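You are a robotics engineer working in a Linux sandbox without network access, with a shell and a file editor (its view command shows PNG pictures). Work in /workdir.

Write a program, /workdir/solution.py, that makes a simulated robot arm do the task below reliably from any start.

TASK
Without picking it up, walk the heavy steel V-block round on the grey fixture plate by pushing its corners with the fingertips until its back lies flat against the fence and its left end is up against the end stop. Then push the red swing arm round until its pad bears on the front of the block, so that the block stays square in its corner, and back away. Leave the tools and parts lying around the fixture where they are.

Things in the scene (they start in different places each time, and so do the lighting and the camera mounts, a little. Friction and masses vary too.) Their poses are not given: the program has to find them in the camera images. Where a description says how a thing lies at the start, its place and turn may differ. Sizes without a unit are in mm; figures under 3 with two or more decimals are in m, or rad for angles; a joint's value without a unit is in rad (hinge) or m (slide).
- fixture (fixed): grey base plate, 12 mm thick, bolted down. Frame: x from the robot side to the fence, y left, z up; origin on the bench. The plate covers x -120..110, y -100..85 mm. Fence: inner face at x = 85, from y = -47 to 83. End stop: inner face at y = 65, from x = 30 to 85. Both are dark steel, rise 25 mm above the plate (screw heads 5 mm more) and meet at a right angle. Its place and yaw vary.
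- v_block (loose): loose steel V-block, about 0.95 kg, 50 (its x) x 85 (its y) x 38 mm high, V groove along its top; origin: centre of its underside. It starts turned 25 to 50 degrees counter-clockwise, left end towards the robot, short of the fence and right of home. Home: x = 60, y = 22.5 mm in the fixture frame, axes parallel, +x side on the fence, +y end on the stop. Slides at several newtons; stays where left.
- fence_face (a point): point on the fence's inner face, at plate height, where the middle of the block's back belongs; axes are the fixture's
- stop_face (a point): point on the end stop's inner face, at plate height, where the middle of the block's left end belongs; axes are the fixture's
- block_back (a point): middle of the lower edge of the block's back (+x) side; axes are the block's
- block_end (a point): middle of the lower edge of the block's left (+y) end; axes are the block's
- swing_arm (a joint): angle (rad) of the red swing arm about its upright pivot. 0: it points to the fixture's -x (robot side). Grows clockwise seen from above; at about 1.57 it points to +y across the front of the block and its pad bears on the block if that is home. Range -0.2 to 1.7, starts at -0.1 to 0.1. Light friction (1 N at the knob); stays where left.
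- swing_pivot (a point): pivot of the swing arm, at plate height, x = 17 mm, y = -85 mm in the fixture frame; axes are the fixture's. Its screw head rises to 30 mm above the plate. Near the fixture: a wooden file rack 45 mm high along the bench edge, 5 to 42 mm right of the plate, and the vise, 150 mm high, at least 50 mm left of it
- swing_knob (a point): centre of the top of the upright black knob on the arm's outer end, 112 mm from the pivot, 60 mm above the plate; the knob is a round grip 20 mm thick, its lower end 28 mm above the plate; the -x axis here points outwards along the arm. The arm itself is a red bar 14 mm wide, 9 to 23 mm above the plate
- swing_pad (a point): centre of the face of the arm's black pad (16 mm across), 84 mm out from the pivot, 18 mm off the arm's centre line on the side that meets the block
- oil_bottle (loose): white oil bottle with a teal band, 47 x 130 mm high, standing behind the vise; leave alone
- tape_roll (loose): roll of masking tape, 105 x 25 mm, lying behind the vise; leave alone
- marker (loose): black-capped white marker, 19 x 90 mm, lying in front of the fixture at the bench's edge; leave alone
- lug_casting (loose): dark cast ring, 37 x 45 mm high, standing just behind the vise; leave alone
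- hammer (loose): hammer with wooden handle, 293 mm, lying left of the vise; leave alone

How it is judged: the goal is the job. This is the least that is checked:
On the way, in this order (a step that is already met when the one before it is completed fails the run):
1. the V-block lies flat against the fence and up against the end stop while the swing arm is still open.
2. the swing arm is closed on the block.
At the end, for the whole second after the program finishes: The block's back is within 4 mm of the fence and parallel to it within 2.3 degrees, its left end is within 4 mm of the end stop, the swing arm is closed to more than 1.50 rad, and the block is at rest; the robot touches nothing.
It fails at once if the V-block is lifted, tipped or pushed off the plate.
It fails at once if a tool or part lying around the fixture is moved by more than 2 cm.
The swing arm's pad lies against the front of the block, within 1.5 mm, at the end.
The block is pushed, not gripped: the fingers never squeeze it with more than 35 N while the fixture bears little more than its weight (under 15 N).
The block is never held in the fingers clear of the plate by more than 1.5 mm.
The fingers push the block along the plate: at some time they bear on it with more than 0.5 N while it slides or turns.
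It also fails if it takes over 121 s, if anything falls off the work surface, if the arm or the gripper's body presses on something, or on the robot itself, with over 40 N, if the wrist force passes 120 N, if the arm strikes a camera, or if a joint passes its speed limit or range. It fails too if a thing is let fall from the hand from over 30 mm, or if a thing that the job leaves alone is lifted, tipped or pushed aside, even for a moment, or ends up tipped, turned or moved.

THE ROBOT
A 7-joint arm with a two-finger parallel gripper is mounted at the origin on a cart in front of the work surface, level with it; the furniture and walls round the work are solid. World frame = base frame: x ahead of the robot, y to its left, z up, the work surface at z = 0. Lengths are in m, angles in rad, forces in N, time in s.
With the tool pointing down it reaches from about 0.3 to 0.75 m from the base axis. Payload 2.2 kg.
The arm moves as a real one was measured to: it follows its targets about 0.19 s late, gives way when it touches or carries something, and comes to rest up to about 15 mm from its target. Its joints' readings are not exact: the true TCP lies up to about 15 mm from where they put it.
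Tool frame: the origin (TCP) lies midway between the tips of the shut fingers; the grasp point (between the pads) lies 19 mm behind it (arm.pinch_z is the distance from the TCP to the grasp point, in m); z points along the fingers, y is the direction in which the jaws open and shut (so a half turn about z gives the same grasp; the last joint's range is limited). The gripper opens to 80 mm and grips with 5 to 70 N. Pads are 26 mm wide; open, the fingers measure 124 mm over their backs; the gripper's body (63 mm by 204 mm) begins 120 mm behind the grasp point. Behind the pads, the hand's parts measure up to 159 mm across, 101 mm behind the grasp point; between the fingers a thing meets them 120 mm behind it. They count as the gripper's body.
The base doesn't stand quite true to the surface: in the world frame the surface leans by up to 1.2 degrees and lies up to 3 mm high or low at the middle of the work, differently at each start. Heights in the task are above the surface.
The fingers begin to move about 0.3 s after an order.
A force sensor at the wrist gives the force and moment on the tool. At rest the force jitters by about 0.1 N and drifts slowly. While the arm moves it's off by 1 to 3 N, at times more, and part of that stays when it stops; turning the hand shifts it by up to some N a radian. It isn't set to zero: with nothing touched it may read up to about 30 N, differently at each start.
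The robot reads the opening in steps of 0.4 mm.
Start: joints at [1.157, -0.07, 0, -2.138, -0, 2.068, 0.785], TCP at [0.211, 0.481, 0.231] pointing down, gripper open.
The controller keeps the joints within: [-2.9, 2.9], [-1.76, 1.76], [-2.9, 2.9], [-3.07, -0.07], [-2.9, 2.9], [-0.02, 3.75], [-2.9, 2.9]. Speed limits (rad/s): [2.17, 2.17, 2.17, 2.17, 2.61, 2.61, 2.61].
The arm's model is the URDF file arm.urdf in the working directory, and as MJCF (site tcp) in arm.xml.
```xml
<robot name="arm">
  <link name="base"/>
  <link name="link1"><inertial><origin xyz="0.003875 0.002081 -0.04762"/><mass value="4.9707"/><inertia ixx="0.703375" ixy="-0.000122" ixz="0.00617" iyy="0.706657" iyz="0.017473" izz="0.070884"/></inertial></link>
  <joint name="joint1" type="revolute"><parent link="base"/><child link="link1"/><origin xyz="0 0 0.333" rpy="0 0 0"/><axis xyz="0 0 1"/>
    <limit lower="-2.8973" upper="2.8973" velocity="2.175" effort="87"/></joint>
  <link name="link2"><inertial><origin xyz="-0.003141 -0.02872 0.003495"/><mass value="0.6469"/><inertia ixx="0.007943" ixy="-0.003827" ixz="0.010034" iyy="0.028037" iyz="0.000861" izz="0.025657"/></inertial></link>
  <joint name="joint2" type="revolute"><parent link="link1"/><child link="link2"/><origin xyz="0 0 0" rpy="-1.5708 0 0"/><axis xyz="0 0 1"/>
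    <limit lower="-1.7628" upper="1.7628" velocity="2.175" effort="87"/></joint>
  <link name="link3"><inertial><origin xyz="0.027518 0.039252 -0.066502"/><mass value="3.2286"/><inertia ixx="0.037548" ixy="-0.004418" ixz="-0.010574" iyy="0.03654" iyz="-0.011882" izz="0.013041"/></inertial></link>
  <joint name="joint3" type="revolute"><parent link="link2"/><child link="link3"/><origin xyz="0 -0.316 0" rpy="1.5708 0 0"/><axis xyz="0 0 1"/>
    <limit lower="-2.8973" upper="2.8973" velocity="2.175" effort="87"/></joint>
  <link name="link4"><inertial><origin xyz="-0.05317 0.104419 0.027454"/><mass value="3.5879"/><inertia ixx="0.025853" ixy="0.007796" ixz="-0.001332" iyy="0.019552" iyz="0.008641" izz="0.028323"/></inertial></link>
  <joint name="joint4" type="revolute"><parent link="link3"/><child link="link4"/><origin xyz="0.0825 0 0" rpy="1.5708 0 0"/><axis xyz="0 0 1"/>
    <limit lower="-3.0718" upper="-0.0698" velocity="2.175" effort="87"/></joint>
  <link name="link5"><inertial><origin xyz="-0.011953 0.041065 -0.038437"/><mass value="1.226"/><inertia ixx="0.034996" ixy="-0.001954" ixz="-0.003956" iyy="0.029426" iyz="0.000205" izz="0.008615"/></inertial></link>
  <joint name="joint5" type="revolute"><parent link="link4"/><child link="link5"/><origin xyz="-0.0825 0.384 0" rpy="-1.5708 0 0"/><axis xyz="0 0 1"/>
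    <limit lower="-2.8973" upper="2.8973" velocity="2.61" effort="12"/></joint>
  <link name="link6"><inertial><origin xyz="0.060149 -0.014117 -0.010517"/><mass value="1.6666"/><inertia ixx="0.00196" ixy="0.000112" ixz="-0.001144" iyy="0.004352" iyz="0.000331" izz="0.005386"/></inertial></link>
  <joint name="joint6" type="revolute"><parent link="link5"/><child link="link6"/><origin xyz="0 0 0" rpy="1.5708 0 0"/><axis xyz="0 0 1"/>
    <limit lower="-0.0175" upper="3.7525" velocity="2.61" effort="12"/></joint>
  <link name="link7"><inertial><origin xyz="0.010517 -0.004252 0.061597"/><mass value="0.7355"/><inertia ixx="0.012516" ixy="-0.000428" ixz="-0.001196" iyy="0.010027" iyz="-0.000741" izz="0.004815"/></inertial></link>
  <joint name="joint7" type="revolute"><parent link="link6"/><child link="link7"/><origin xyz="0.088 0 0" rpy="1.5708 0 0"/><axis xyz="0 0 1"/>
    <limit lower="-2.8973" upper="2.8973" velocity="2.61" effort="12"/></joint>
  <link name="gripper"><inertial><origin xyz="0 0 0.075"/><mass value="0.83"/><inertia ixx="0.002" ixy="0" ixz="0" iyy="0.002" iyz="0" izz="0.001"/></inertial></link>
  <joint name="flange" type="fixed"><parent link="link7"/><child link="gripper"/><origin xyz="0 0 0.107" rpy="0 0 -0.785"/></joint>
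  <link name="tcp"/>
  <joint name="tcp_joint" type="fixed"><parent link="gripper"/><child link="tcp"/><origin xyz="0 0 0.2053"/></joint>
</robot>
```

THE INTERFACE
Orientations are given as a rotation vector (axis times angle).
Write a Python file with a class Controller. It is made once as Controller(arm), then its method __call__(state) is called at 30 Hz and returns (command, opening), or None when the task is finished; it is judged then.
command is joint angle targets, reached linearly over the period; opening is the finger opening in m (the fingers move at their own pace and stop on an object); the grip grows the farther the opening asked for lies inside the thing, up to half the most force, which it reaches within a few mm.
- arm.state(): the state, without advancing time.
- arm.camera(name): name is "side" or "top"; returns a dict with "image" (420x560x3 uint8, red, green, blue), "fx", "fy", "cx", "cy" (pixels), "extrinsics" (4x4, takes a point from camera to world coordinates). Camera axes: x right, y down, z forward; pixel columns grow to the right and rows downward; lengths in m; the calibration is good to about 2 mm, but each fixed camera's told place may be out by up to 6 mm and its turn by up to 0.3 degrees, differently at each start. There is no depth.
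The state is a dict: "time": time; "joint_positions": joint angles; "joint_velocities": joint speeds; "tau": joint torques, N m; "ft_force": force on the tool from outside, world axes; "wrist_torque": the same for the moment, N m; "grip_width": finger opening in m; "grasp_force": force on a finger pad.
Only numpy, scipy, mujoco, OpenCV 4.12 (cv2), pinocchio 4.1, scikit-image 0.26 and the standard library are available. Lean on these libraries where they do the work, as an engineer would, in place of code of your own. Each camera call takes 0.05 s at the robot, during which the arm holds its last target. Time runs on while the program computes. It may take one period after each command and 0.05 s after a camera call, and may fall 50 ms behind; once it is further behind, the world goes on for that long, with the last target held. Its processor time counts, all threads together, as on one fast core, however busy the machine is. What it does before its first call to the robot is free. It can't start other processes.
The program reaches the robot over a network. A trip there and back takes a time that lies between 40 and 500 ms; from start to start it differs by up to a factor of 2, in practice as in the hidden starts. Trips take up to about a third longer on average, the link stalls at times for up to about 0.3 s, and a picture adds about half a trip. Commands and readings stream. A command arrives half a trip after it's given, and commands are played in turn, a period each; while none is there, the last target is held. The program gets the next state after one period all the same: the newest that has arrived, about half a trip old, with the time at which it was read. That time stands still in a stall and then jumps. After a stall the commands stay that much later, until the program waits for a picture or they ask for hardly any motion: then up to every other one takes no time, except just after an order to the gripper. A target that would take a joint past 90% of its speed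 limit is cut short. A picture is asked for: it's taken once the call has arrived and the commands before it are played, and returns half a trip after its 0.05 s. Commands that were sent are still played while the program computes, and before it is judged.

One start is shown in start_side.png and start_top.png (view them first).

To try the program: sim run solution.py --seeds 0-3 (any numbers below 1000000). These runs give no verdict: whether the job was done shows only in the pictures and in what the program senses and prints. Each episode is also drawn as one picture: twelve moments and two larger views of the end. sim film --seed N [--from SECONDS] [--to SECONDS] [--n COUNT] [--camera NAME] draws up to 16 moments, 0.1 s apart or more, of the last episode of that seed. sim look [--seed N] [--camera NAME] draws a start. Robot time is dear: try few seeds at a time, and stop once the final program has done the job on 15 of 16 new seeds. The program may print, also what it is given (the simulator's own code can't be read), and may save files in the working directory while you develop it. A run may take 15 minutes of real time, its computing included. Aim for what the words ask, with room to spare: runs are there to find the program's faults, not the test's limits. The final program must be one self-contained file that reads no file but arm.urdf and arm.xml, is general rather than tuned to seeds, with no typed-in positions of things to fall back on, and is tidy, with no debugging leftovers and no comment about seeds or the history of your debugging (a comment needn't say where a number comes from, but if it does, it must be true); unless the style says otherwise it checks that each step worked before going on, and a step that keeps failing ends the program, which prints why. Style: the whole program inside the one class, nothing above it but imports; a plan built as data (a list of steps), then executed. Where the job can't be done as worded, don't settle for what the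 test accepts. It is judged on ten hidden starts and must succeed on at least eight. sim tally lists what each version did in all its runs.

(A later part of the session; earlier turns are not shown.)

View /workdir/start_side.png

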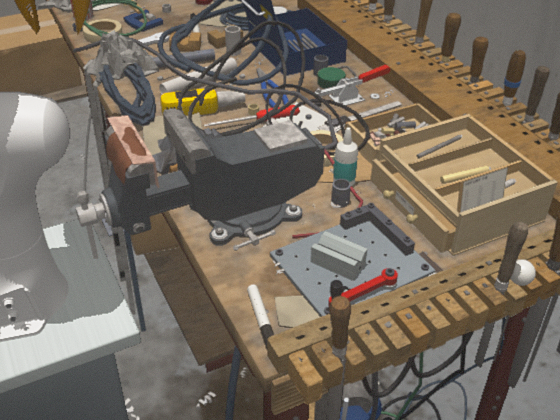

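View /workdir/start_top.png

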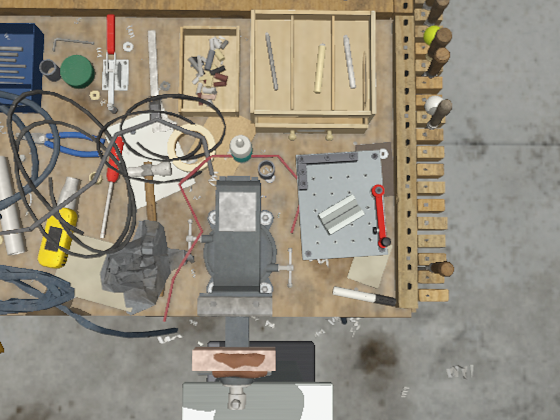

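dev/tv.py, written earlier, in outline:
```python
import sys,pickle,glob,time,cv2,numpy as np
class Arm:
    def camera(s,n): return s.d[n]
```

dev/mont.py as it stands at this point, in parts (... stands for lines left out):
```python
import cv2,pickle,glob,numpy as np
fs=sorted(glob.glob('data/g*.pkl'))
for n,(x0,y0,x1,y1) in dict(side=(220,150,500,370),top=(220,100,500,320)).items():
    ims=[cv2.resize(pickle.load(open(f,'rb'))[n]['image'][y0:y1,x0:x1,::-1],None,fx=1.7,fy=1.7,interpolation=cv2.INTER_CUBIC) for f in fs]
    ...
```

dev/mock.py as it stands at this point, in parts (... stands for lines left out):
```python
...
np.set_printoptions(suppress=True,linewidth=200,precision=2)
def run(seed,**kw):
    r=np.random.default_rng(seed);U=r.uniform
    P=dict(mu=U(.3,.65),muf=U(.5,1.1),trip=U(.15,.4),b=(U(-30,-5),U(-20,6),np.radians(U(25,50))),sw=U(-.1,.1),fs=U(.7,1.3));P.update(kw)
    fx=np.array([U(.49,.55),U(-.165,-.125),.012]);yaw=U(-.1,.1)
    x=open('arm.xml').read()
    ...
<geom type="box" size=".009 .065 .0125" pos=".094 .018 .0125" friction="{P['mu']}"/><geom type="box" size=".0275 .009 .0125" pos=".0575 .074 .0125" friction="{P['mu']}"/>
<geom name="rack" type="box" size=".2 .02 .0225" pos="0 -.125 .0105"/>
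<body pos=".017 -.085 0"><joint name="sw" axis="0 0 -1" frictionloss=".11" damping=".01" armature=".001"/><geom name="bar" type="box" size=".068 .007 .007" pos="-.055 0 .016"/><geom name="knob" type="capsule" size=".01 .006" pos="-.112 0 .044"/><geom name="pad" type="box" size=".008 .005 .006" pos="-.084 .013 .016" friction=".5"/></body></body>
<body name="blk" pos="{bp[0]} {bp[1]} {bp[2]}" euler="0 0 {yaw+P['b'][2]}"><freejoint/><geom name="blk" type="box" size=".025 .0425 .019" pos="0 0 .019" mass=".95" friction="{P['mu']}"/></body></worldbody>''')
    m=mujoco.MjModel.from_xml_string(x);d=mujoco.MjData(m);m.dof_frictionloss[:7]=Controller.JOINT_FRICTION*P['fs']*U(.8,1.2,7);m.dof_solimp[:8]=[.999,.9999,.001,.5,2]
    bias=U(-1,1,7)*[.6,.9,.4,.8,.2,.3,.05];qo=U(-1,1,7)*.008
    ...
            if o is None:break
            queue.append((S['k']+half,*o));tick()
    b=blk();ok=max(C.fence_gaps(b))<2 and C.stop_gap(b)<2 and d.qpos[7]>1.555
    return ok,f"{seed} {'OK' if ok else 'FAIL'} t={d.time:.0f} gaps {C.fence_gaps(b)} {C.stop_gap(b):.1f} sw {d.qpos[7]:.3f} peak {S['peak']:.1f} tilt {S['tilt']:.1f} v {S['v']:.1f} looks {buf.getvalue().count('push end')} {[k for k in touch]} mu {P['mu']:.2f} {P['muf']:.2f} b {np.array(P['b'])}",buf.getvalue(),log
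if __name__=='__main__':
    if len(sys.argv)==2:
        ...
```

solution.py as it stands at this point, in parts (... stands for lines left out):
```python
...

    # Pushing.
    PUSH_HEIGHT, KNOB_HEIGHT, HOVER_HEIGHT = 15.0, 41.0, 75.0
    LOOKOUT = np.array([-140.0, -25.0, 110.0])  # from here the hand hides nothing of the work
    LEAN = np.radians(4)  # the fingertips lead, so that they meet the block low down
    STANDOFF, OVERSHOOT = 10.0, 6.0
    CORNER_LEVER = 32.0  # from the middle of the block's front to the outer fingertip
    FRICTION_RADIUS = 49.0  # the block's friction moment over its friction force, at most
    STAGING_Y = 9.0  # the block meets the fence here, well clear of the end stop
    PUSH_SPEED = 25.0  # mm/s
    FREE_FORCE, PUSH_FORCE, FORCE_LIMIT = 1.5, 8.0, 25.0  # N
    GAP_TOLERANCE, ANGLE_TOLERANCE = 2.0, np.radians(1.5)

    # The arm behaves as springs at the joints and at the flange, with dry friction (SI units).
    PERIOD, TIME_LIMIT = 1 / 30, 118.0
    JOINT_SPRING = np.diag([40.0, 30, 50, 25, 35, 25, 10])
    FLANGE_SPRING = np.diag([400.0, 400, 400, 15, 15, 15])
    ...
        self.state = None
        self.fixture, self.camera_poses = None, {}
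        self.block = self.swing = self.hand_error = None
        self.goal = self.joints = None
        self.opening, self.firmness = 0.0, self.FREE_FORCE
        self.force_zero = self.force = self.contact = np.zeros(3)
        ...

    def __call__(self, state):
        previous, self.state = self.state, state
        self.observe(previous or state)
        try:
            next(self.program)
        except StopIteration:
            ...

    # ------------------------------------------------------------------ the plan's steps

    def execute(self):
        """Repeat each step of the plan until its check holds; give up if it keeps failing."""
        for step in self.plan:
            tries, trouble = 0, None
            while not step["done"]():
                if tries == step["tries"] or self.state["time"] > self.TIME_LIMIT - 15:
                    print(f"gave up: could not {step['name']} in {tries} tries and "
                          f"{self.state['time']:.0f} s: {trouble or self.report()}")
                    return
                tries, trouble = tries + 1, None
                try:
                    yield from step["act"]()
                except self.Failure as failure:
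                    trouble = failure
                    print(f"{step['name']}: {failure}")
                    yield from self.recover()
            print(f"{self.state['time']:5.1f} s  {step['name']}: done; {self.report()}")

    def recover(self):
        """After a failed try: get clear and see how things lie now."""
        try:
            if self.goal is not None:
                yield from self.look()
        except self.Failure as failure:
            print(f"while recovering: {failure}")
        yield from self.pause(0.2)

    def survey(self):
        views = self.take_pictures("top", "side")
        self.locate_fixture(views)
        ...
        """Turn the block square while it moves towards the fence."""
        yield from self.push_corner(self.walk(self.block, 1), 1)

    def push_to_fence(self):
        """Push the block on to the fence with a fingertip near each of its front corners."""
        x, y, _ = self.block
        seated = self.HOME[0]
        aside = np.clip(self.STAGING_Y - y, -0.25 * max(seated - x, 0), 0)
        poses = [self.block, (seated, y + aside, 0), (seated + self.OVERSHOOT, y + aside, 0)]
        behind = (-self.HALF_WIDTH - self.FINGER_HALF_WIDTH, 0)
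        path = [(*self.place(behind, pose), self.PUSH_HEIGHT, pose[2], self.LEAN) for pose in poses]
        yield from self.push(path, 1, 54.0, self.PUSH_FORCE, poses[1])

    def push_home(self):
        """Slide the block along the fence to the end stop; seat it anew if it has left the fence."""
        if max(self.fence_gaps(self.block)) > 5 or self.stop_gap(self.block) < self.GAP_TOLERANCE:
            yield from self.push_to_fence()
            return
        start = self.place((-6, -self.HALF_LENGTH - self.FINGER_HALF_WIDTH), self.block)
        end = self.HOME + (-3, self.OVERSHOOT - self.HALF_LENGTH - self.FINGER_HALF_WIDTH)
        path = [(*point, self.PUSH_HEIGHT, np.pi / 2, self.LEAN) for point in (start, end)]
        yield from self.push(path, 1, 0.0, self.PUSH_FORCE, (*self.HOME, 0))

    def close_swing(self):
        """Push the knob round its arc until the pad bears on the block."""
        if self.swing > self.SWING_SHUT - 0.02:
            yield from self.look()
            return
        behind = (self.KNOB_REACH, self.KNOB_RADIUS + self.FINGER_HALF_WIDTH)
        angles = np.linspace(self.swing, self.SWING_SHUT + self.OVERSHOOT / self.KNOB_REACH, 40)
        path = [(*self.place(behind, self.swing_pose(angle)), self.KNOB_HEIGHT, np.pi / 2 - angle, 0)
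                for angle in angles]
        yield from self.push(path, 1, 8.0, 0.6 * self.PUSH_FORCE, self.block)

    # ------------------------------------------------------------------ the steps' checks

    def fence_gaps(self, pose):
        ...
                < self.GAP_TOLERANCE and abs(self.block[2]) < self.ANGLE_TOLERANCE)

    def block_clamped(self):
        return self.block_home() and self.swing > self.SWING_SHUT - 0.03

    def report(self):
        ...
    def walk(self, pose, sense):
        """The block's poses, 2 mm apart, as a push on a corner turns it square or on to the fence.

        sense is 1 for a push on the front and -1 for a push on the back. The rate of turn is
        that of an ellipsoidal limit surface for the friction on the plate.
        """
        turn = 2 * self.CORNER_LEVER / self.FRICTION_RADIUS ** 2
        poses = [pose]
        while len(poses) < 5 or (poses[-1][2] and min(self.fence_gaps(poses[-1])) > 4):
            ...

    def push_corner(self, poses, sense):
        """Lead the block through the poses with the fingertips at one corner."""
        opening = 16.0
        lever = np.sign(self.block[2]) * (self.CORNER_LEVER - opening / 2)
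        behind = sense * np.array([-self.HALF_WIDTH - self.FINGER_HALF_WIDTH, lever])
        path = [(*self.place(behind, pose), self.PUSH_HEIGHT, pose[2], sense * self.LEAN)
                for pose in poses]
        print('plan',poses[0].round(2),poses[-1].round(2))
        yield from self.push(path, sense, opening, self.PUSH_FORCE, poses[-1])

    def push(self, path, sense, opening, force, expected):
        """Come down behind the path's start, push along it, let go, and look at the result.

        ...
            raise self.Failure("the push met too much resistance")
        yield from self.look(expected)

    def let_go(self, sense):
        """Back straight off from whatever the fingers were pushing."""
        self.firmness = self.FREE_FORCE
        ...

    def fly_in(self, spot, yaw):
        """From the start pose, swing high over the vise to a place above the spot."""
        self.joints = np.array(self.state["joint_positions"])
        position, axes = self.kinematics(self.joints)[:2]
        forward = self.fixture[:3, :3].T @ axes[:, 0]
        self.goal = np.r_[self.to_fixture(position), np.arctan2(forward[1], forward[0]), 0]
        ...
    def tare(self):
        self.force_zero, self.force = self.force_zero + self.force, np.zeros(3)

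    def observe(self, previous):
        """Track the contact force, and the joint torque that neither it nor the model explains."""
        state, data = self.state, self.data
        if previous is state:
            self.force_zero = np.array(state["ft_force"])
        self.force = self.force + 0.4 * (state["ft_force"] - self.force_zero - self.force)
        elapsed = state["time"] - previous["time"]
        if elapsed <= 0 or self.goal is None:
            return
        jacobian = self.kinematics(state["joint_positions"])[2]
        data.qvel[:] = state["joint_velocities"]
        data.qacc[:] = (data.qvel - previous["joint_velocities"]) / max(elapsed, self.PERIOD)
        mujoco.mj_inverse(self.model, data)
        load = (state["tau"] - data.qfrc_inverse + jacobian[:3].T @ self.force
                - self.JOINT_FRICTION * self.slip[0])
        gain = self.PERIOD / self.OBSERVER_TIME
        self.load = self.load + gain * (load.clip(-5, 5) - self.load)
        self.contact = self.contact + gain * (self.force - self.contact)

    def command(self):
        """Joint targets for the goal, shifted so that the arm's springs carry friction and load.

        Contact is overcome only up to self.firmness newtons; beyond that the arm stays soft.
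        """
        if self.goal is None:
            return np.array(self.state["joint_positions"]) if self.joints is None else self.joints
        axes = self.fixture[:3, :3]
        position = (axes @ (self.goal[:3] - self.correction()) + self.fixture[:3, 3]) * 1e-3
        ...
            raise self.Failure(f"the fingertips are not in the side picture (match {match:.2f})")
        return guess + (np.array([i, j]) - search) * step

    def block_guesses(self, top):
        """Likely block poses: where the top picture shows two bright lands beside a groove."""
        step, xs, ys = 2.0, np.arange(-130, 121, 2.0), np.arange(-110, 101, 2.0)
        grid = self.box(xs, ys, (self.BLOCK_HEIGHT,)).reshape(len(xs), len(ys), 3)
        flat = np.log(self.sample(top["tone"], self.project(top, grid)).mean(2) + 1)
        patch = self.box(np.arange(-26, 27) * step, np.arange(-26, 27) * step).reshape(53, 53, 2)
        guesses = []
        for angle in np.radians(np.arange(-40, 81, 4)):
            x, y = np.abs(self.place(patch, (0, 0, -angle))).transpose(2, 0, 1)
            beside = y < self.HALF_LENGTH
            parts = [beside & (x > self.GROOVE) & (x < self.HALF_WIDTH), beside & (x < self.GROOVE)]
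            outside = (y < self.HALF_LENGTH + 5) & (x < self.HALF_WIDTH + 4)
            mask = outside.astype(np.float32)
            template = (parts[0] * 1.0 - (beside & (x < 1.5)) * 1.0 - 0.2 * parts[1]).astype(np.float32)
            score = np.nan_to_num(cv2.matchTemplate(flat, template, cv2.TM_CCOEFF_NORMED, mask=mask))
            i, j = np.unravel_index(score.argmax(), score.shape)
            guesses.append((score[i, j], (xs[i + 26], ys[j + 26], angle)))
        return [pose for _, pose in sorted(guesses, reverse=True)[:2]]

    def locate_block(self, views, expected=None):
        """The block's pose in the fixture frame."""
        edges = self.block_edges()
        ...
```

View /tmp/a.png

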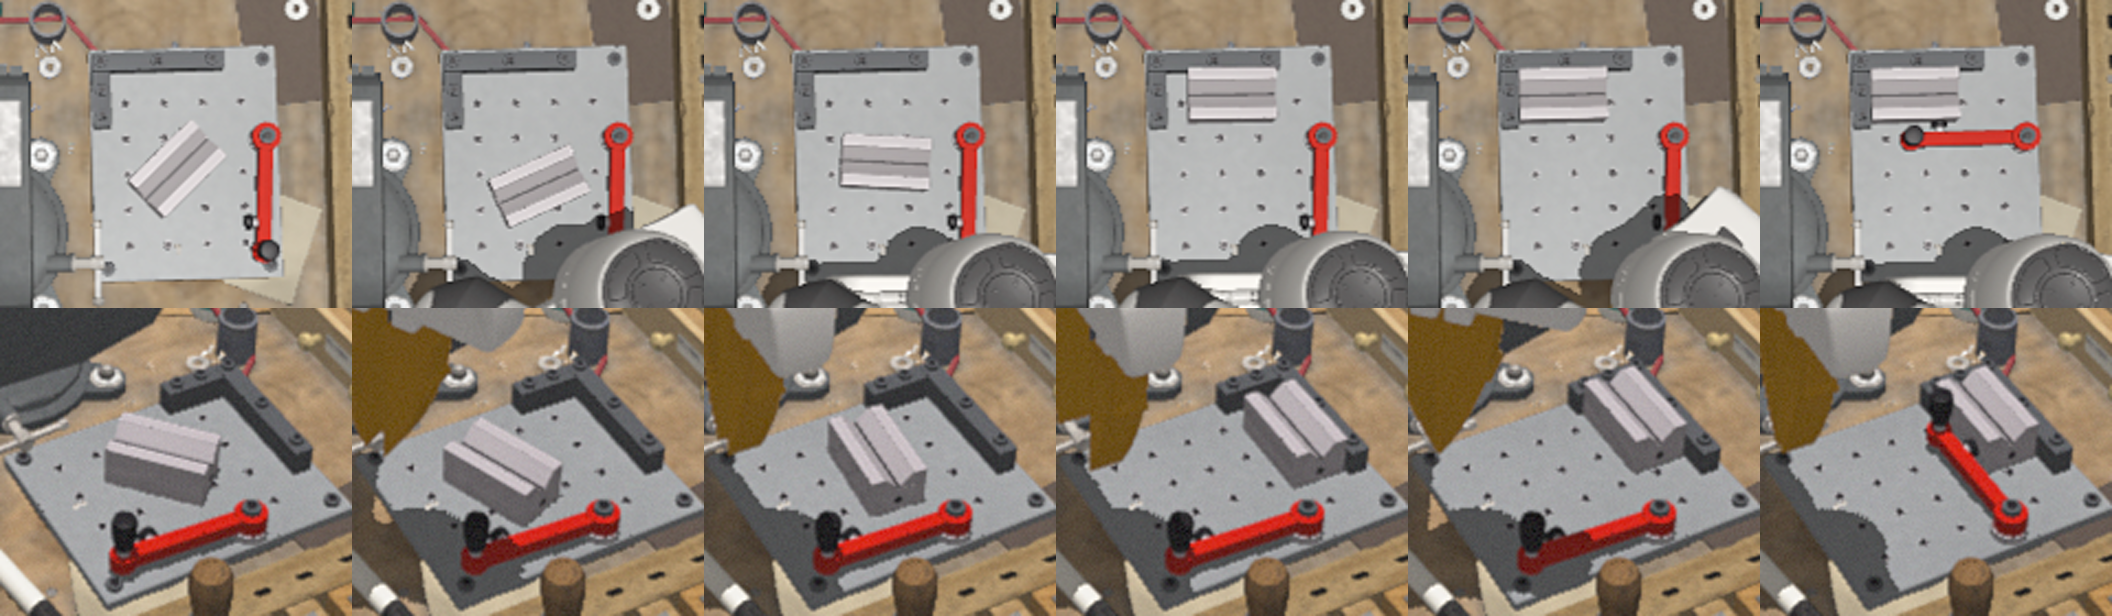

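```bash
cd /workdir; cat > dev/guess.py <<'E'
import sys,pickle,glob,cv2,numpy as np,io,contextlib,time
sys.path[:0]=['dev','.'];from tv import *
cases=[]
for f in sorted(glob.glob('data/g*.pkl')):
    c=Controller(Arm());c.arm.d=pickle.load(open(f,'rb'))
    with contextlib.redirect_stdout(io.StringIO()): V=c.take_pictures('top','side');c.locate_fixture(V)
    cases.append((f,c,V))
for f in sorted(glob.glob('data/r*.pkl')):
    log,pics,cp,fx,he=pickle.load(open(f,'rb'))
    for t,V in pics[1:]:
        if len(V)==2:
            c=Controller(Arm());c.camera_poses=cp;c.arm.d={v['name']:v for v in V};cases.append((f'{f} {t:.0f}',c,c.take_pictures('top','side')))
for f,c,V in cases:
    t=time.process_time();c.swing=c.locate_swing(V)
    with contextlib.redirect_stdout(io.StringIO()):
        try:b=c.locate_block(V)
        except Exception as e:b=np.full(3,np.nan)
    print(f,round(c.swing,3),b,np.round((np.array(c.block_guesses(V[0]))-b)*[1,1,57]).tolist(),round(time.process_time()-t,2))
E
python - <<'E'
s=open('solution.py').read()
def cut(a,b,new):
    global s
    i=s.index(a);j=s.index(b,i);s=s[:i]+new+s[j:]
def rep(a,b):
    global s
    assert a in s,a
    s=s.replace(a,b)
cut("    def block_guesses","    def locate_block",'''    def block_guesses(self, top):
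        """Likely block poses: where the top picture shows a bright land on each side of a groove."""
        cells = self.box(range(-130, 131, 2), range(-130, 131, 2), (self.BLOCK_HEIGHT,)).reshape(131, 131, 3)
        land, flank = round((self.HALF_WIDTH + self.GROOVE) / 4), round(self.GROOVE / 4)
        guesses = []
        for angle in np.radians(np.arange(-40, 81, 4)):
            points = self.place(cells, (0, 0, angle))
            shade = np.log(self.sample(top["tone"], self.project(top, points)).min(2) + 1)
            shade = cv2.blur(shade, (3, 3))
            lands = np.minimum(np.roll(shade, land, 0), np.roll(shade, -land, 0))
            flanks = np.maximum(np.roll(shade, flank, 0), np.roll(shade, -flank, 0))
            score = cv2.blur((lands - flanks).clip(-0.05, 0.05), (round(self.HALF_LENGTH), 1))
            score[(abs(points[..., 0] + 5) > 75) | (abs(points[..., 1] + 5) > 50)] = -1
            guesses.append((score.max(), (*points.reshape(-1, 3)[score.argmax(), :2], angle)))
        return [pose for _, pose in sorted(guesses, reverse=True)[:2]]

''')
# servo
cut("    def observe","    def command",'''    def observe(self, previous):
        """Track the contact force, and the joint torque that neither it nor the model explains.

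        At a sliding joint that torque is a lasting load; at a stuck one it is taken as friction
        for as far as friction goes.
        """
        state, data = self.state, self.data
        self.force = self.force + 0.4 * (state["ft_force"] - self.force_zero - self.force)
        elapsed = state["time"] - previous["time"]
        if elapsed <= 0 or self.goal is None:
            return
        jacobian = self.kinematics(state["joint_positions"])[2]
        data.qvel[:] = state["joint_velocities"]
        data.qacc[:] = (data.qvel - previous["joint_velocities"]) / max(elapsed, self.PERIOD)
        mujoco.mj_inverse(self.model, data)
        sliding = abs(data.qvel) > 0.008
        friction = self.JOINT_FRICTION * np.where(sliding, np.sign(data.qvel), self.slip[0])
        surprise = state["tau"] - data.qfrc_inverse + jacobian[:3].T @ self.force - friction - self.load
        gain = self.PERIOD / self.OBSERVER_TIME
        change = gain * surprise.clip(-4, 4)
        slip = (self.slip[-1] + 0.6 * ~sliding * change / self.JOINT_FRICTION).clip(-1, 1)
        self.load = self.load + np.where(sliding | (abs(slip) == 1), change, 0)
        self.slip[-1] = slip
        self.contact = self.contact + gain * (self.force - self.contact)

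''')
rep('''        self.observe(previous or state)
''','''        if previous is None:
            self.joints, self.force_zero = np.array(state["joint_positions"]), np.array(state["ft_force"])
        else:
            self.observe(previous)
''')
rep('''np.array(self.state["joint_positions"]) if self.joints is None else self.joints''','self.joints')
rep('''        self.joints = np.array(self.state["joint_positions"])
''','')
# turning rate
cut("    CORNER_LEVER =","    STAGING_Y",'''    CORNER_LEVER = 32.0  # from the middle of the block's long side to the outer fingertip
    TURN_RATE = np.radians(1.1)  # per mm of push, with both fingertips at one corner
''')
rep("turn = 2 * self.CORNER_LEVER / self.FRICTION_RADIUS ** 2","turn = 2 * self.TURN_RATE")
rep('''on the back. The rate of turn is
        that of an ellipsoidal limit surface for the friction on the plate.
''','''on the back.
''')
rep("opening = 16.0","opening = 20.0")
rep("STANDOFF, OVERSHOOT = 10.0, 6.0","STANDOFF, OVERSHOOT = 13.0, 22.0")
rep("LOOKOUT = np.array([-140.0","LOOKOUT = np.array([-160.0")
rep("FREE_FORCE, PUSH_FORCE, FORCE_LIMIT = 1.5, 8.0, 25.0  # N","FREE_FORCE, PUSH_FORCE, FORCE_LIMIT = 1.5, 5.0, 20.0  # N\n    SEAT_FORCE, CLAMP_FORCE = 7.0, 5.0  # N, at the block and at the knob")
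cut("    def push_to_fence","    # ------------------------------------------------------------------ the steps' checks",'''    def push_to_fence(self):
        """Push the block on to the fence with a fingertip near each of its front corners."""
        x, y, _ = self.block
        aside = np.clip(self.STAGING_Y - y, -0.25 * max(self.HOME[0] - x, 0), 0)
        seated = (self.HOME[0], y + aside, 0)
        behind = (-self.HALF_WIDTH - self.FINGER_HALF_WIDTH, 0)
        path = [(*self.place(behind, pose), self.PUSH_HEIGHT, pose[2], self.LEAN)
                for pose in (self.block, seated)]
        opening = np.clip(2 * (y + 35), 36, 54)  # narrower when near the open swing arm
        yield from self.push(path, opening, seated, press=self.SEAT_FORCE)

    def push_home(self):
        """Slide the block along the fence to the end stop; seat it anew if it has left the fence."""
        if max(self.fence_gaps(self.block)) > 5 or self.stop_gap(self.block) < self.GAP_TOLERANCE:
            yield from self.push_to_fence()
            return
        behind = -self.HALF_LENGTH - self.FINGER_HALF_WIDTH
        # Pushing ahead of the middle, and a little towards the fence, keeps the back on it.
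        points = self.place((-6, behind), self.block), self.HOME + (-3, behind)
        path = [(*point, self.PUSH_HEIGHT, np.pi / 2, self.LEAN) for point in points]
        yield from self.push(path, 0.0, (*self.HOME, 0), press=self.SEAT_FORCE)

    def close_swing(self):
        """Push the knob round its arc until the pad bears on the block."""
        behind = (self.KNOB_REACH, self.KNOB_RADIUS + self.FINGER_HALF_WIDTH)
        path = [(*self.place(behind, self.swing_pose(angle)), self.KNOB_HEIGHT, np.pi / 2 - angle, 0)
                for angle in np.linspace(self.swing, self.SWING_SHUT, 40)]
        yield from self.push(path, 8.0, self.block, press=self.CLAMP_FORCE)

''')
rep("self.swing > self.SWING_SHUT - 0.03","self.pressed and self.swing > self.SWING_SHUT - 0.025")
rep("self.goal = self.joints = None","self.pressed = False\n        self.goal = self.joints = None")
rep("self.push(path, sense, opening, self.PUSH_FORCE, poses[-1])","self.push(path, opening, poses[-1], sense)")
cut("    def push(self","    def let_go",'''    def push(self, path, opening, expected, sense=1, press=None):
        """Come down behind the path's start, push along it, let go, and look at the result.

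        expected is the block's pose afterwards if all goes well. sense is 1 to push along the
        hand's yaw and -1 against it. With press, the push goes on until it meets that force.
        """
        def shifted(pose, distance):
            return np.r_[pose[:2] + sense * distance * self.heading(pose[3]), pose[2:]]

        start = shifted(path[0], -self.STANDOFF)
        self.opening, self.pressed = opening, False
        yield from self.move([*start[:2], self.HOVER_HEIGHT, *start[3:]])
        yield from self.settle(4)
        self.tare()
        if (yield from self.move(start, speed=50, until=lambda: self.force[2] > 5)):
            raise self.Failure("the fingers came down on something")
        yield from self.settle(2.5)
        if self.tip()[2] > start[2] + 6:
            raise self.Failure("the fingers did not get down to the work")
        self.tare()
        self.firmness = self.PUSH_FORCE
        jammed = yield from self.move(*path, speed=self.PUSH_SPEED,
                                      until=lambda: np.linalg.norm(self.force) > self.FORCE_LIMIT)
        if press and not jammed:
            ahead = self.fixture[:3, :2] @ self.heading(self.goal[3])
            self.pressed = yield from self.move(shifted(path[-1], self.OVERSHOOT), speed=10,
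                                                until=lambda: -self.force @ ahead > press)
        if not jammed:
            yield from self.pause(0.6)
        print('push end',self.pressed,self.force.round(1),(self.tip()-self.goal[:3]).round(1))
        self.firmness = self.FREE_FORCE
        yield from self.move(shifted(np.r_[self.tip()[:2], self.goal[2:]], -8), speed=40)
        yield from self.pause(0.3)
        yield from self.pause(1.0, until=lambda: np.linalg.norm(self.force[:2]) < 2)
        if jammed:
            raise self.Failure("the push met too much resistance")
        yield from self.look(expected)

''')
cut("    def let_go","    def rise","")
cut("    def execute","    def survey",'''    def execute(self):
        """Carry out the plan; end with the reason if a step keeps failing."""
        for step in self.plan:
            try:
                yield from self.achieve(step)
            except self.Failure as failure:
                print(f"gave up: could not {step['name']}: {failure}")
                return
            print(f"{self.state['time']:5.1f} s  {step['name']}: done; {self.report()}")

    def achieve(self, step):
        """Repeat a step until its check holds. After a mishap, get clear and look again."""
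        tries, trouble = 0, None
        while not step["done"]():
            if tries == step["tries"]:
                raise self.Failure(f"after {tries} tries, {trouble or self.report()}")
            if self.state["time"] > self.LAST_START:
                raise self.Failure(f"out of time; {trouble or self.report()}")
            tries, trouble = tries + 1, None
            try:
                yield from step["act"]()
            except self.Failure as failure:
                trouble = failure
                print(f"{step['name']}, try {tries}: {failure}")
                yield from self.pause(0.2) if self.goal is None else self.look()

''')
rep("PERIOD, TIME_LIMIT = 1 / 30, 118.0","PERIOD = 1 / 30")
rep("    GAP_TOLERANCE,","    LAST_START = 103.0  # s; a later push might not end in time\n    GAP_TOLERANCE,")
open('solution.py','w').write(s)
m=open('dev/mock.py').read()
m=m.replace("mu=U(.3,.65)","mu=U(.13,.4),c=r.choice([.8,1,1.2,1.6])")
m=m.replace('''pos="0 0 .019" mass=".95" friction="{P['mu']}"/>''','''pos="0 0 .0195" mass=".95" friction="{P['mu']}"/><geom type="box" size="{min(.025,.017*P['c'])} {.025*P['c']} .001" pos="0 0 .001" mass="0" friction="{P['mu']}"/>''').replace("mu {P['mu']:.2f}","c {P['c']} mu {P['mu']:.2f}")
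open('dev/mock.py','w').write(m)
E
export OMP_NUM_THREADS=1; python dev/guess.py;python dev/mock.py 0 40; python dev/mock.py 22 | sed -n 1,90p
```

```text
data/g0_953.pkl 0.052 [-13.226   3.425   0.752] [[-1.0, -0.0, 1.0], [1.0, -1.0, -3.0]] 0.33
data/g1_952.pkl -0.016 [-8.252 -3.572  0.556] [[2.0, 2.0, 0.0], [4.0, -1.0, -4.0]] 0.32
data/g2_951.pkl 0.097 [-26.52   -9.392   0.531] [[-0.0, -0.0, -2.0], [0.0, 2.0, 2.0]] 0.33
data/g3_949.pkl 0.083 [-6.742 -7.531  0.698] [[-1.0, 1.0, 0.0], [3.0, -0.0, -4.0]] 0.35
data/g4_988.pkl 0.041 [-14.019  -4.32    0.847] [[-1.0, -1.0, -1.0], [0.0, -0.0, 3.0]] 0.32
data/g5_991.pkl 0.023 [-5.681 -3.361  0.585] [[1.0, 0.0, -1.0], [1.0, -0.0, 2.0]] 0.33
data/g6_985.pkl 0.042 [-28.942  -6.399   0.85 ] [[-2.0, 2.0, -1.0], [1.0, 0.0, 3.0]] 0.34
data/g7_994.pkl 0.081 [-15.855 -16.792   0.823] [[-2.0, 0.0, 1.0], [-0.0, -1.0, -3.0]] 0.31
data/g8_1018.pkl 0.058 [-13.603   2.064   0.537] [[2.0, 2.0, 1.0], [-1.0, -1.0, -3.0]] 0.31
data/g9_1017.pkl -0.074 [-9.095 -9.456  0.599] [[-1.0, -0.0, 2.0], [1.0, -0.0, -2.0]] 0.3
data/r4985_1516.pkl 22 0.051 [-30.291  -5.219   0.387] [[-2.0, -0.0, 2.0], [1.0, -1.0, -2.0]] 0.3
data/r4985_1516.pkl 34 0.052 [-6.931 -0.13  -0.089] [[-1.0, 1.0, 1.0], [1.0, 2.0, 5.0]] 0.3
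data/r4985_1516.pkl 49 0.052 [59.284  2.897 -0.022] [[-1.0, -1.0, 1.0], [1.0, -1.0, -3.0]] 0.31
data/r4985_1516.pkl 62 0.046 [nan nan nan] [[nan, nan, nan], [nan, nan, nan]] 0.31
data/r4985_1516.pkl 80 1.568 [nan nan nan] [[nan, nan, nan], [nan, nan, nan]] 0.39
data/r5103_1393.pkl 20 -0.022 [27.199  6.198 -0.096] [[-1.0, -0.0, 1.0], [-0.0, 0.0, -3.0]] 0.32
data/r5103_1393.pkl 33 -0.018 [59.076  5.218 -0.024] [[-1.0, -1.0, 1.0], [-1.0, 1.0, -3.0]] 0.33
data/r5103_1393.pkl 47 -0.014 [59.89  23.04   0.001] [[0.0, 1.0, -0.0], [-0.0, -1.0, -4.0]] 0.32
data/r5103_1393.pkl 65 1.562 [59.886 23.02   0.   ] [[0.0, 1.0, -0.0], [-39.0, -4.0, 4.0]] 0.31
0 OK t=81 gaps [-0.02 -0.02] -0.0 sw 1.572 peak 19.4 tilt 0.1 v 1.4 looks 5 ['', 'blk', 'knob'] c 1.2 mu 0.30 0.52 b [-9.67  3.73  0.7 ]
1 OK t=75 gaps [-0.01 -0.01] -0.0 sw 1.571 peak 22.2 tilt 0.1 v 1.4 looks 4 ['', 'blk', 'knob'] c 1.6 mu 0.27 0.59 b [-22.2   -8.99   0.8 ]
2 OK t=65 gaps [-0.02 -0.01] -0.0 sw 1.571 peak 21.2 tilt 0.2 v 1.4 looks 4 ['', 'blk', 'knob'] c 0.8 mu 0.20 0.99 b [-15.    -1.06   0.52]
3 OK t=73 gaps [-0.02 -0.02] -0.0 sw 1.571 peak 16.6 tilt 0.2 v 1.4 looks 4 ['', 'blk', 'knob'] c 0.8 mu 0.15 0.98 b [-27.65  -8.74   0.65]
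4 OK t=65 gaps [-0.01 -0.  ] -0.0 sw 1.571 peak 19.2 tilt 0.2 v 1.4 looks 4 ['', 'blk', 'knob'] c 1.6 mu 0.38 1.09 b [-14.82 -10.21   0.79]
5 OK t=67 gaps [-0.02 -0.01] -0.0 sw 1.571 peak 14.4 tilt 0.4 v 1.4 looks 4 ['', 'blk', 'knob'] c 0.8 mu 0.35 0.81 b [-28.65 -10.03   0.61]
6 OK t=70 gaps [-0.02 -0.01] -0.0 sw 1.571 peak 16.5 tilt 0.1 v 1.3 looks 4 ['', 'blk', 'knob'] c 1.2 mu 0.28 0.72 b [-5.31 -3.55  0.73]
7 OK t=69 gaps [-0.02 -0.03] -0.0 sw 1.572 peak 18.0 tilt 0.2 v 1.4 looks 4 ['', 'blk', 'knob'] c 1.2 mu 0.30 0.97 b [-22.5    2.71   0.44]
8 OK t=71 gaps [-0.02 -0.02] -0.0 sw 1.571 peak 23.9 tilt 0.2 v 1.4 looks 4 ['', 'blk', 'knob'] c 0.8 mu 0.22 0.69 b [-8.25 -9.83  0.63]
9 OK t=82 gaps [-0.01 -0.01] -0.0 sw 1.571 peak 22.1 tilt 0.1 v 1.4 looks 5 ['', 'blk', 'knob'] c 1.6 mu 0.36 0.86 b [-12.1    3.8    0.81]
10 OK t=68 gaps [-0.02 -0.02] -0.0 sw 1.572 peak 18.2 tilt 0.2 v 1.3 looks 4 ['', 'blk', 'knob'] c 1.0 mu 0.39 1.00 b [-17.18 -16.47   0.74]
11 OK t=66 gaps [-0.   -0.01] -0.0 sw 1.571 peak 16.3 tilt 0.1 v 1.4 looks 4 ['', 'blk', 'knob'] c 1.6 mu 0.16 0.86 b [-26.3    4.13   0.47]
12 OK t=67 gaps [-0.01 -0.01] 0.0 sw 1.571 peak 21.6 tilt 0.1 v 1.4 looks 4 ['', 'blk', 'knob'] c 1.6 mu 0.20 0.61 b [-21.25 -14.01   0.73]
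13 OK t=78 gaps [-0.01 -0.01] -0.0 sw 1.571 peak 13.1 tilt 0.1 v 1.4 looks 5 ['', 'blk', 'knob'] c 1.6 mu 0.36 0.99 b [-28.07   4.61   0.7 ]
14 OK t=72 gaps [-0.02 -0.02] -0.0 sw 1.572 peak 25.9 tilt 0.2 v 1.4 looks 4 ['', 'blk', 'knob'] c 1.2 mu 0.35 0.92 b [-13.97  -5.74   0.77]
15 OK t=69 gaps [-0.02 -0.02] -0.0 sw 1.572 peak 20.9 tilt 0.2 v 1.3 looks 4 ['', 'blk', 'knob'] c 1.2 mu 0.32 0.71 b [-15.71 -16.2    0.75]
16 OK t=70 gaps [-0.01 -0.01] -0.0 sw 1.571 peak 10.0 tilt 0.2 v 1.3 looks 4 ['', 'pad', 'blk', 'knob'] c 1.6 mu 0.28 0.56 b [-14.46 -19.44   0.82]
17 OK t=71 gaps [-0.02 -0.02] -0.0 sw 1.572 peak 14.9 tilt 0.3 v 1.3 looks 4 ['', 'blk', 'knob'] c 0.8 mu 0.36 0.83 b [-24.63  -9.97   0.62]
18 OK t=67 gaps [-0.02 -0.02] -0.0 sw 1.571 peak 22.8 tilt 0.3 v 1.3 looks 4 ['', 'blk', 'knob'] c 0.8 mu 0.24 0.67 b [-5.76 -5.34  0.72]
19 OK t=82 gaps [-0.02 -0.02] -0.0 sw 1.572 peak 13.0 tilt 0.2 v 1.4 looks 5 ['', 'blk', 'knob'] c 1.0 mu 0.24 0.66 b [-22.24  -1.33   0.78]
20 OK t=68 gaps [-0.02 -0.02] -0.0 sw 1.571 peak 12.9 tilt 0.1 v 1.3 looks 4 ['', 'blk', 'knob'] c 1.0 mu 0.21 0.57 b [-19.77 -18.14   0.48]
21 OK t=77 gaps [-0.02 -0.01] -0.0 sw 1.571 peak 26.0 tilt 0.2 v 1.4 looks 5 ['', 'blk', 'knob'] c 1.0 mu 0.34 0.93 b [-14.23   5.5    0.62]
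22 OK t=86 gaps [-0.02 -0.02] -0.0 sw 1.571 peak 11.8 tilt 0.2 v 1.4 looks 5 ['', 'blk', 'knob'] c 1.2 mu 0.23 0.55 b [-18.52   5.68   0.81]
23 OK t=68 gaps [-0.02 -0.01] -0.0 sw 1.571 peak 21.3 tilt 0.2 v 1.4 looks 4 ['', 'blk', 'knob'] c 1.0 mu 0.32 0.58 b [-13.67   2.19   0.52]
24 OK t=80 gaps [-0.01 -0.01] -0.0 sw 1.571 peak 16.8 tilt 0.1 v 1.4 looks 5 ['', 'blk', 'knob'] c 1.6 mu 0.22 0.84 b [-15.89  -5.19   0.82]
25 OK t=68 gaps [-0.01 -0.01] 0.0 sw 1.571 peak 16.0 tilt 0.1 v 1.3 looks 4 ['', 'blk', 'knob'] c 1.6 mu 0.17 0.63 b [-29.95 -14.98   0.87]
26 OK t=69 gaps [-0.02 -0.02] -0.0 sw 1.572 peak 14.2 tilt 0.1 v 1.4 looks 4 ['', 'blk', 'knob'] c 1.2 mu 0.26 0.54 b [-9.67 -5.74  0.71]
27 OK t=67 gaps [-0.02 -0.03] -0.0 sw 1.572 peak 12.9 tilt 0.3 v 1.4 looks 4 ['', 'blk', 'knob'] c 0.8 mu 0.32 0.57 b [-6.72  0.53  0.44]
28 OK t=68 gaps [-0.02 -0.02] -0.0 sw 1.572 peak 12.5 tilt 0.3 v 1.3 looks 4 ['', 'blk', 'knob'] c 0.8 mu 0.36 0.96 b [-28.75 -11.44   0.82]
29 OK t=68 gaps [-0.01 -0.01] -0.0 sw 1.571 peak 18.8 tilt 0.2 v 1.4 looks 4 ['', 'blk', 'knob'] c 1.2 mu 0.14 0.81 b [-26.77 -19.46   0.61]
30 OK t=84 gaps [-0.01 -0.01] -0.0 sw 1.571 peak 17.2 tilt 0.1 v 1.4 looks 5 ['', 'blk', 'knob'] c 1.6 mu 0.19 0.56 b [-10.43   2.56   0.58]
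31 OK t=70 gaps [-0.02 -0.03] -0.0 sw 1.572 peak 13.3 tilt 0.2 v 1.4 looks 4 ['', 'blk', 'knob'] c 1.0 mu 0.37 0.90 b [-13.06 -18.97   0.46]
32 OK t=78 gaps [-0.01 -0.01] 0.0 sw 1.571 peak 14.2 tilt 0.1 v 1.3 looks 5 ['', 'blk', 'knob'] c 1.6 mu 0.17 0.73 b [-12.83   5.28   0.86]
33 OK t=71 gaps [-0.02 -0.02] -0.0 sw 1.572 peak 11.2 tilt 0.1 v 1.4 looks 4 ['', 'blk', 'knob'] c 1.0 mu 0.25 1.04 b [-15.28 -10.66   0.77]
34 OK t=83 gaps [-0.02 -0.01] 0.0 sw 1.571 peak 11.4 tilt 0.2 v 1.3 looks 5 ['', 'blk', 'knob'] c 0.8 mu 0.13 0.65 b [-17.9    0.5    0.82]
35 OK t=72 gaps [-0.01 -0.01] -0.0 sw 1.571 peak 19.5 tilt 0.1 v 1.4 looks 4 ['', 'blk', 'knob'] c 1.6 mu 0.22 1.06 b [-27.58 -19.98   0.63]
36 OK t=67 gaps [-0.02 -0.02] 0.0 sw 1.571 peak 21.4 tilt 0.2 v 1.3 looks 4 ['', 'blk', 'knob'] c 1.0 mu 0.18 1.04 b [-12.92  -6.71   0.67]
37 OK t=71 gaps [-0.02 -0.03] -0.0 sw 1.572 peak 18.3 tilt 0.2 v 1.4 looks 4 ['', 'blk', 'knob'] c 1.2 mu 0.32 0.54 b [-22.03  -8.3    0.86]
38 OK t=71 gaps [-0.02 -0.02] -0.0 sw 1.572 peak 19.4 tilt 0.2 v 1.4 looks 4 ['', 'blk', 'knob'] c 1.0 mu 0.26 0.93 b [ -6.69 -18.97   0.8 ]
39 OK t=66 gaps [-0.02 -0.02] -0.0 sw 1.572 peak 17.7 tilt 0.2 v 1.4 looks 4 ['', 'blk', 'knob'] c 0.8 mu 0.27 0.58 b [-15.52   0.57   0.5 ]
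22 OK t=86 gaps [-0.02 -0.02] -0.0 sw 1.571 peak 11.8 tilt 0.2 v 1.4 looks 5 ['', 'blk', 'knob'] c 1.2 mu 0.23 0.55 b [-18.52   5.68   0.81]
  1.8 s  find the fixture: done; block 86.4 mm from the fence, 30.2 mm from the stop, turned 46.5 deg; swing arm at 0.060 rad
hand error [ 2.6 -7.2  2. ] [-90. -20.] [-3.4  1.4  7.3]
 12.0 s  calibrate the hand: done; block 86.4 mm from the fence, 30.2 mm from the stop, turned 46.5 deg; swing arm at 0.060 rad
plan [-18.6    5.54   0.81] [-31.02  -4.45   0.5 ]
push end False [2.  0.8 0.3] [-1.   0.1  1.3]
22.5 block 94.8 mm from the fence, 30.4 mm from the stop, turned 26.5 deg; swing arm at 0.068 rad
 24.4 s  turn the block by its back corner: done; block 94.8 mm from the fence, 30.4 mm from the stop, turned 26.5 deg; swing arm at 0.068 rad
plan [-32.18  -3.48   0.46] [-7.14  2.43  0.  ]
push end False [-1.9  0.9  0.5] [-1.   1.4 -0.2]
35.1 block 67.7 mm from the fence, 21.1 mm from the stop, turned -2.8 deg; swing arm at 0.065 rad
 37.0 s  turn the block by its front corner: done; block 67.7 mm from the fence, 21.1 mm from the stop, turned -2.8 deg; swing arm at 0.065 rad
push end True [-10.    0.2   3.3] [-11.8  -0.4  -0.2]
50.9 block -0.2 mm from the fence, 23.7 mm from the stop, turned -0.1 deg; swing arm at 0.074 rad
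 52.8 s  push the block to the fence: done; block -0.2 mm from the fence, 23.7 mm from the stop, turned -0.1 deg; swing arm at 0.074 rad
push end True [-1.5 -9.6  0.9] [  0.2 -11.7   0.9]
65.0 block 0.3 mm from the fence, 0.3 mm from the stop, turned 0.2 deg; swing arm at 0.070 rad
 66.9 s  push the block to the end stop: done; block 0.3 mm from the fence, 0.3 mm from the stop, turned 0.2 deg; swing arm at 0.070 rad
push end True [-8.2  3.7  3.3] [-10.7   1.4   0.4]
84.0 block 0.1 mm from the fence, 0.3 mm from the stop, turned 0.3 deg; swing arm at 1.574 rad
 85.9 s  close the swing arm: done; block 0.1 mm from the fence, 0.3 mm from the stop, turned 0.3 deg; swing arm at 1.574 rad

2.0 [-366.7  591.2  219.5] [ 9.5 -3.9  0.5] [0. 0. 0.] [-18.52   5.68   0.81] 0.07
2.4 [-366.8  590.5  238.5] [  3.1   8.8 -28. ] [0. 0. 0.] [-18.52   5.68   0.81] 0.07
2.8 [-344.9  547.7  295.7] [-15.   51.9  -4.3] [0. 0. 0.] [-18.52   5.68   0.81] 0.07
3.2 [-294.4  430.7  302.8] [-20.1  54.6   2.8] [0. 0. 0.] [-18.52   5.68   0.81] 0.07
3.6 [-241.4  309.7  303. ] [-22.8  53.3   3. ] [0. 0. 0.] [-18.52   5.68   0.81] 0.07
4.0 [-187.2  189.1  303.2] [-24.4  52.4   3.2] [0. 0. 0.] [-18.52   5.68   0.81] 0.07
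4.4 [-130.3   68.3  301.6] [-19.5  43.6  10.1] [0. 0. 0.] [-18.52   5.68   0.81] 0.07
4.8 [-91.2 -19.4 265.5] [-1.1  0.5 56.8] [0. 0. 0.] [-18.52   5.68   0.81] 0.07
5.2 [-89.2 -29.2 147.3] [ 0.8 -9.2 46.6] [0. 0. 0.] [-18.52   5.68   0.81] 0.07
5.6 [-89.5 -29.9  73.7] [ 0.5 -9.9 -1.3] [0. 0. 0.] [-18.52   5.68   0.81] 0.07
6.0 [-87.8 -28.7  71.9] [ 2.2 -8.7  3.5] [0. 0. 0.] [-18.52   5.68   0.81] 0.07
6.4 [-87.1 -28.3  48.8] [ 2.9 -8.3 22.7] [0. 0. 0.] [-18.52   5.68   0.81] 0.07
6.8 [-90.  -27.6  19.9] [-0.  -7.6 -6.1] [0. 0. 0.] [-18.52   5.68   0.81] 0.07
7.2 [-87.5 -28.1  23.2] [ 2.5 -8.1 -2.8] [0. 0. 0.] [-18.52   5.68   0.81] 0.07
7.6 [-85.6 -28.2  24.4] [ 4.4 -8.2 -1.6] [0. 0. 0.] [-18.52   5.68   0.81] 0.07
8.0 [-85.9 -28.   25. ] [ 4.1 -8.  -0.4] [0. 0. 0.] [-18.52   5.68   0.81] 0.07
8.4 [-85.2 -28.1  24.1] [ 4.8 -8.1  4.5] [0. 0. 0.] [-18.52   5.68   0.81] 0.07
8.8 [-85.5 -27.8  16.7] [ 4.5 -7.8  3.5] [0. 0. 0.] [-18.52   5.68   0.81] 0.07
9.2 [-86.  -27.6  11.8] [ 4.  -7.6  5. ] [0. 0. 0.] [-18.52   5.68   0.81] 0.07
9.6 [-86.6 -27.4   5.5] [ 3.4 -7.4  5.1] [0. 0. 0.] [-18.52   5.68   0.81] 0.07
10.0 [-86.9 -27.3  -0. ] [ 3.1 -7.3  6. ] [-3.   1.   6.5] [-18.52   5.68   0.81] 0.07
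10.4 [-86.9 -27.3  -0. ] [ 3.1 -7.3  8.1] [-2.6  1.   7.1] [-18.52   5.68   0.81] 0.07
10.8 [-86.9 -27.3  -0. ] [ 3.1 -7.3  8.1] [-3.5  1.3  7.2] [-18.52   5.68   0.81] 0.07
11.2 [-86.9 -27.3  -0. ] [ 3.1 -7.3  8.1] [-3.5  1.3  7.3] [-18.52   5.68   0.81] 0.07
11.6 [-86.9 -27.3  -0. ] [ 0.5 -0.1 -7.9] [-1.2  0.5  2.3] [-18.52   5.68   0.81] 0.07
12.0 [-88.3 -26.9  37.6] [ -0.9   0.3 -32. ] [0. 0. 0.] [-18.52   5.68   0.81] 0.07
12.4 [-84.2 -27.6  85.9] [-13.8  -8.1  10.9] [0. 0. 0.] [-18.52   5.68   0.81] 0.07
12.8 [-40.4  -6.5  73. ] [-34.9 -16.6  -2. ] [0. 0. 0.] [-18.52   5.68   0.81] 0.07
13.2 [24.8 24.  74.3] [-7.6 -3.4 -0.7] [0. 0. 0.] [-18.52   5.68   0.81] 0.07
13.6 [36.5 26.6 72.1] [ 4.  -0.8 -2.9] [0. 0. 0.] [-18.52   5.68   0.81] 0.07
14.0 [36.4 26.3 72.1] [ 4.  -1.1 -2.9] [0. 0. 0.] [-18.52   5.68   0.81] 0.07
14.4 [36.4 26.3 73.7] [ 4.  -1.2 -1.3] [0. 0. 0.] [-18.52   5.68   0.81] 0.07
14.8 [36.3 25.4 73.7] [ 3.9 -2.1  8.7] [0. 0. 0.] [-18.52   5.68   0.81] 0.07
15.2 [33.5 24.6 52.8] [ 1.  -2.8  7.8] [0. 0. 0.] [-18.52   5.68   0.81] 0.07
15.6 [33.3 24.8 34.3] [ 0.8 -2.6  9.3] [0. 0. 0.] [-18.52   5.68   0.81] 0.07
16.0 [32.6 25.2 15.6] [ 0.2 -2.2  0.6] [0. 0. 0.] [-18.52   5.68   0.81] 0.07
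16.4 [32.4 25.4 12.5] [-0.1 -2.  -2.5] [0. 0. 0.] [-18.52   5.68   0.81] 0.07
16.8 [32.4 25.6 12.5] [-0.  -1.8 -2.5] [0. 0. 0.] [-18.52   5.68   0.81] 0.07
17.2 [32.4 25.8 12.6] [-0.  -1.7 -2.4] [0. 0. 0.] [-18.52   5.68   0.81] 0.07
17.6 [33.  25.7 13.6] [ 1.9 -0.3 -1.4] [0. 0. 0.] [-18.52   5.68   0.81] 0.07
18.0 [27.9 20.7 17.1] [3.3 1.8 2.1] [0. 0. 0.] [-18.52   5.68   0.81] 0.07
18.4 [24.6 15.1 17.2] [3.9 5.3 2.2] [1.5 0.7 0.5] [-19.09   4.92   0.78] 0.07
18.8 [19.5  5.9 17.2] [3.  5.2 2.2] [1.8 1.2 1.2] [-24.42   1.74   0.63] 0.07
19.2 [14.6 -3.1 16.8] [1.6 2.2 1.8] [1.8 1.  1.1] [-29.62  -2.01   0.51] 0.07
19.6 [12.2 -6.7 16.3] [-0.7 -1.3  1.3] [2.  0.4 0.3] [-31.91  -3.57   0.46] 0.07
20.0 [12.1 -6.7 16.3] [-2.  -2.1  1.3] [2.1 0.4 0.4] [-31.93  -3.58   0.46] 0.07
20.4 [14.8 -4.  12.8] [-4.2 -2.7 -2.2] [0. 0. 0.] [-31.94  -3.58   0.46] 0.07
20.8 [17.6 -1.8 10.9] [-1.3 -0.4 -8.1] [0. 0. 0.] [-31.94  -3.58   0.46] 0.07
21.2 [18.1 -2.2 39. ] [ -0.8  -0.9 -32. ] [0. 0. 0.] [-31.94  -3.58   0.46] 0.07
21.6 [18.1 -2.4 85.5] [17.3  1.4  6.9] [0. 0. 0.] [-31.94  -3.58   0.46] 0.07
22.0 [-28.9 -11.   78.8] [ 39.8   1.9 -13.3] [0. 0. 0.] [-31.94  -3.58   0.46] 0.07
22.4 [-102.2  -18.3   98.7] [36.3  3.9 -7.1] [0. 0. 0.] [-31.94  -3.58   0.46] 0.07
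22.8 [-162.8  -24.7  111.2] [-2.8  0.3  1.2] [0. 0. 0.] [-31.94  -3.58   0.46] 0.07
23.2 [-165.3  -23.7  113.9] [-5.3  1.3  3.9] [0. 0. 0.] [-31.94  -3.58   0.46] 0.07
23.6 [-165.3  -23.7  113.9] [-5.3  1.3  3.9] [0. 0. 0.] [-31.94  -3.58   0.46] 0.07
24.0 [-165.3  -23.7  113.9] [-5.3  1.3  3.9] [0. 0. 0.] [-31.94  -3.58   0.46] 0.07
24.4 [-165.3  -23.6  113.9] [-5.3  1.4  3.9] [0. 0. 0.] [-31.94  -3.58   0.46] 0.07
24.8 [-165.3  -23.6  113.8] [-17.6  -1.7   9.7] [0. 0. 0.] [-31.94  -3.58   0.46] 0.07
25.2 [-115.3  -11.5   90.9] [-22.4  -3.7  13.3] [0. 0. 0.] [-31.94  -3.58   0.46] 0.07
25.6 [-81.9  -4.5  67.3] [ 5.8  2.  -7.7] [0. 0. 0.] [-31.94  -3.58   0.46] 0.07
26.0 [-79.9  -5.7  71.2] [ 7.7  0.8 -3.8] [0. 0. 0.] [-31.94  -3.58   0.46] 0.07
26.4 [-80.4  -6.3  71.1] [ 7.2  0.3 -3.9] [0. 0. 0.] [-31.94  -3.58   0.46] 0.07
26.8 [-83.1  -6.1  71.9] [ 4.5  0.5 -2.9] [0. 0. 0.] [-31.94  -3.58   0.46] 0.07
27.2 [-85.3  -6.6  69.4] [ 2.4 -0.   9.4] [0. 0. 0.] [-31.94  -3.58   0.46] 0.07
27.6 [-86.8  -7.2  48.1] [ 0.9 -0.6  8.1] [0. 0. 0.] [-31.94  -3.58   0.46] 0.07
28.0 [-87.3  -7.   29.6] [ 0.4 -0.5  9.4] [0. 0. 0.] [-31.94  -3.58   0.46] 0.07
28.4 [-88.1  -6.9  13.2] [-0.5 -0.3 -1.8] [0. 0. 0.] [-31.94  -3.58   0.46] 0.07
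28.8 [-88.2  -6.9  12.6] [-0.6 -0.4 -2.4] [0. 0. 0.] [-31.94  -3.58   0.46] 0.07
```

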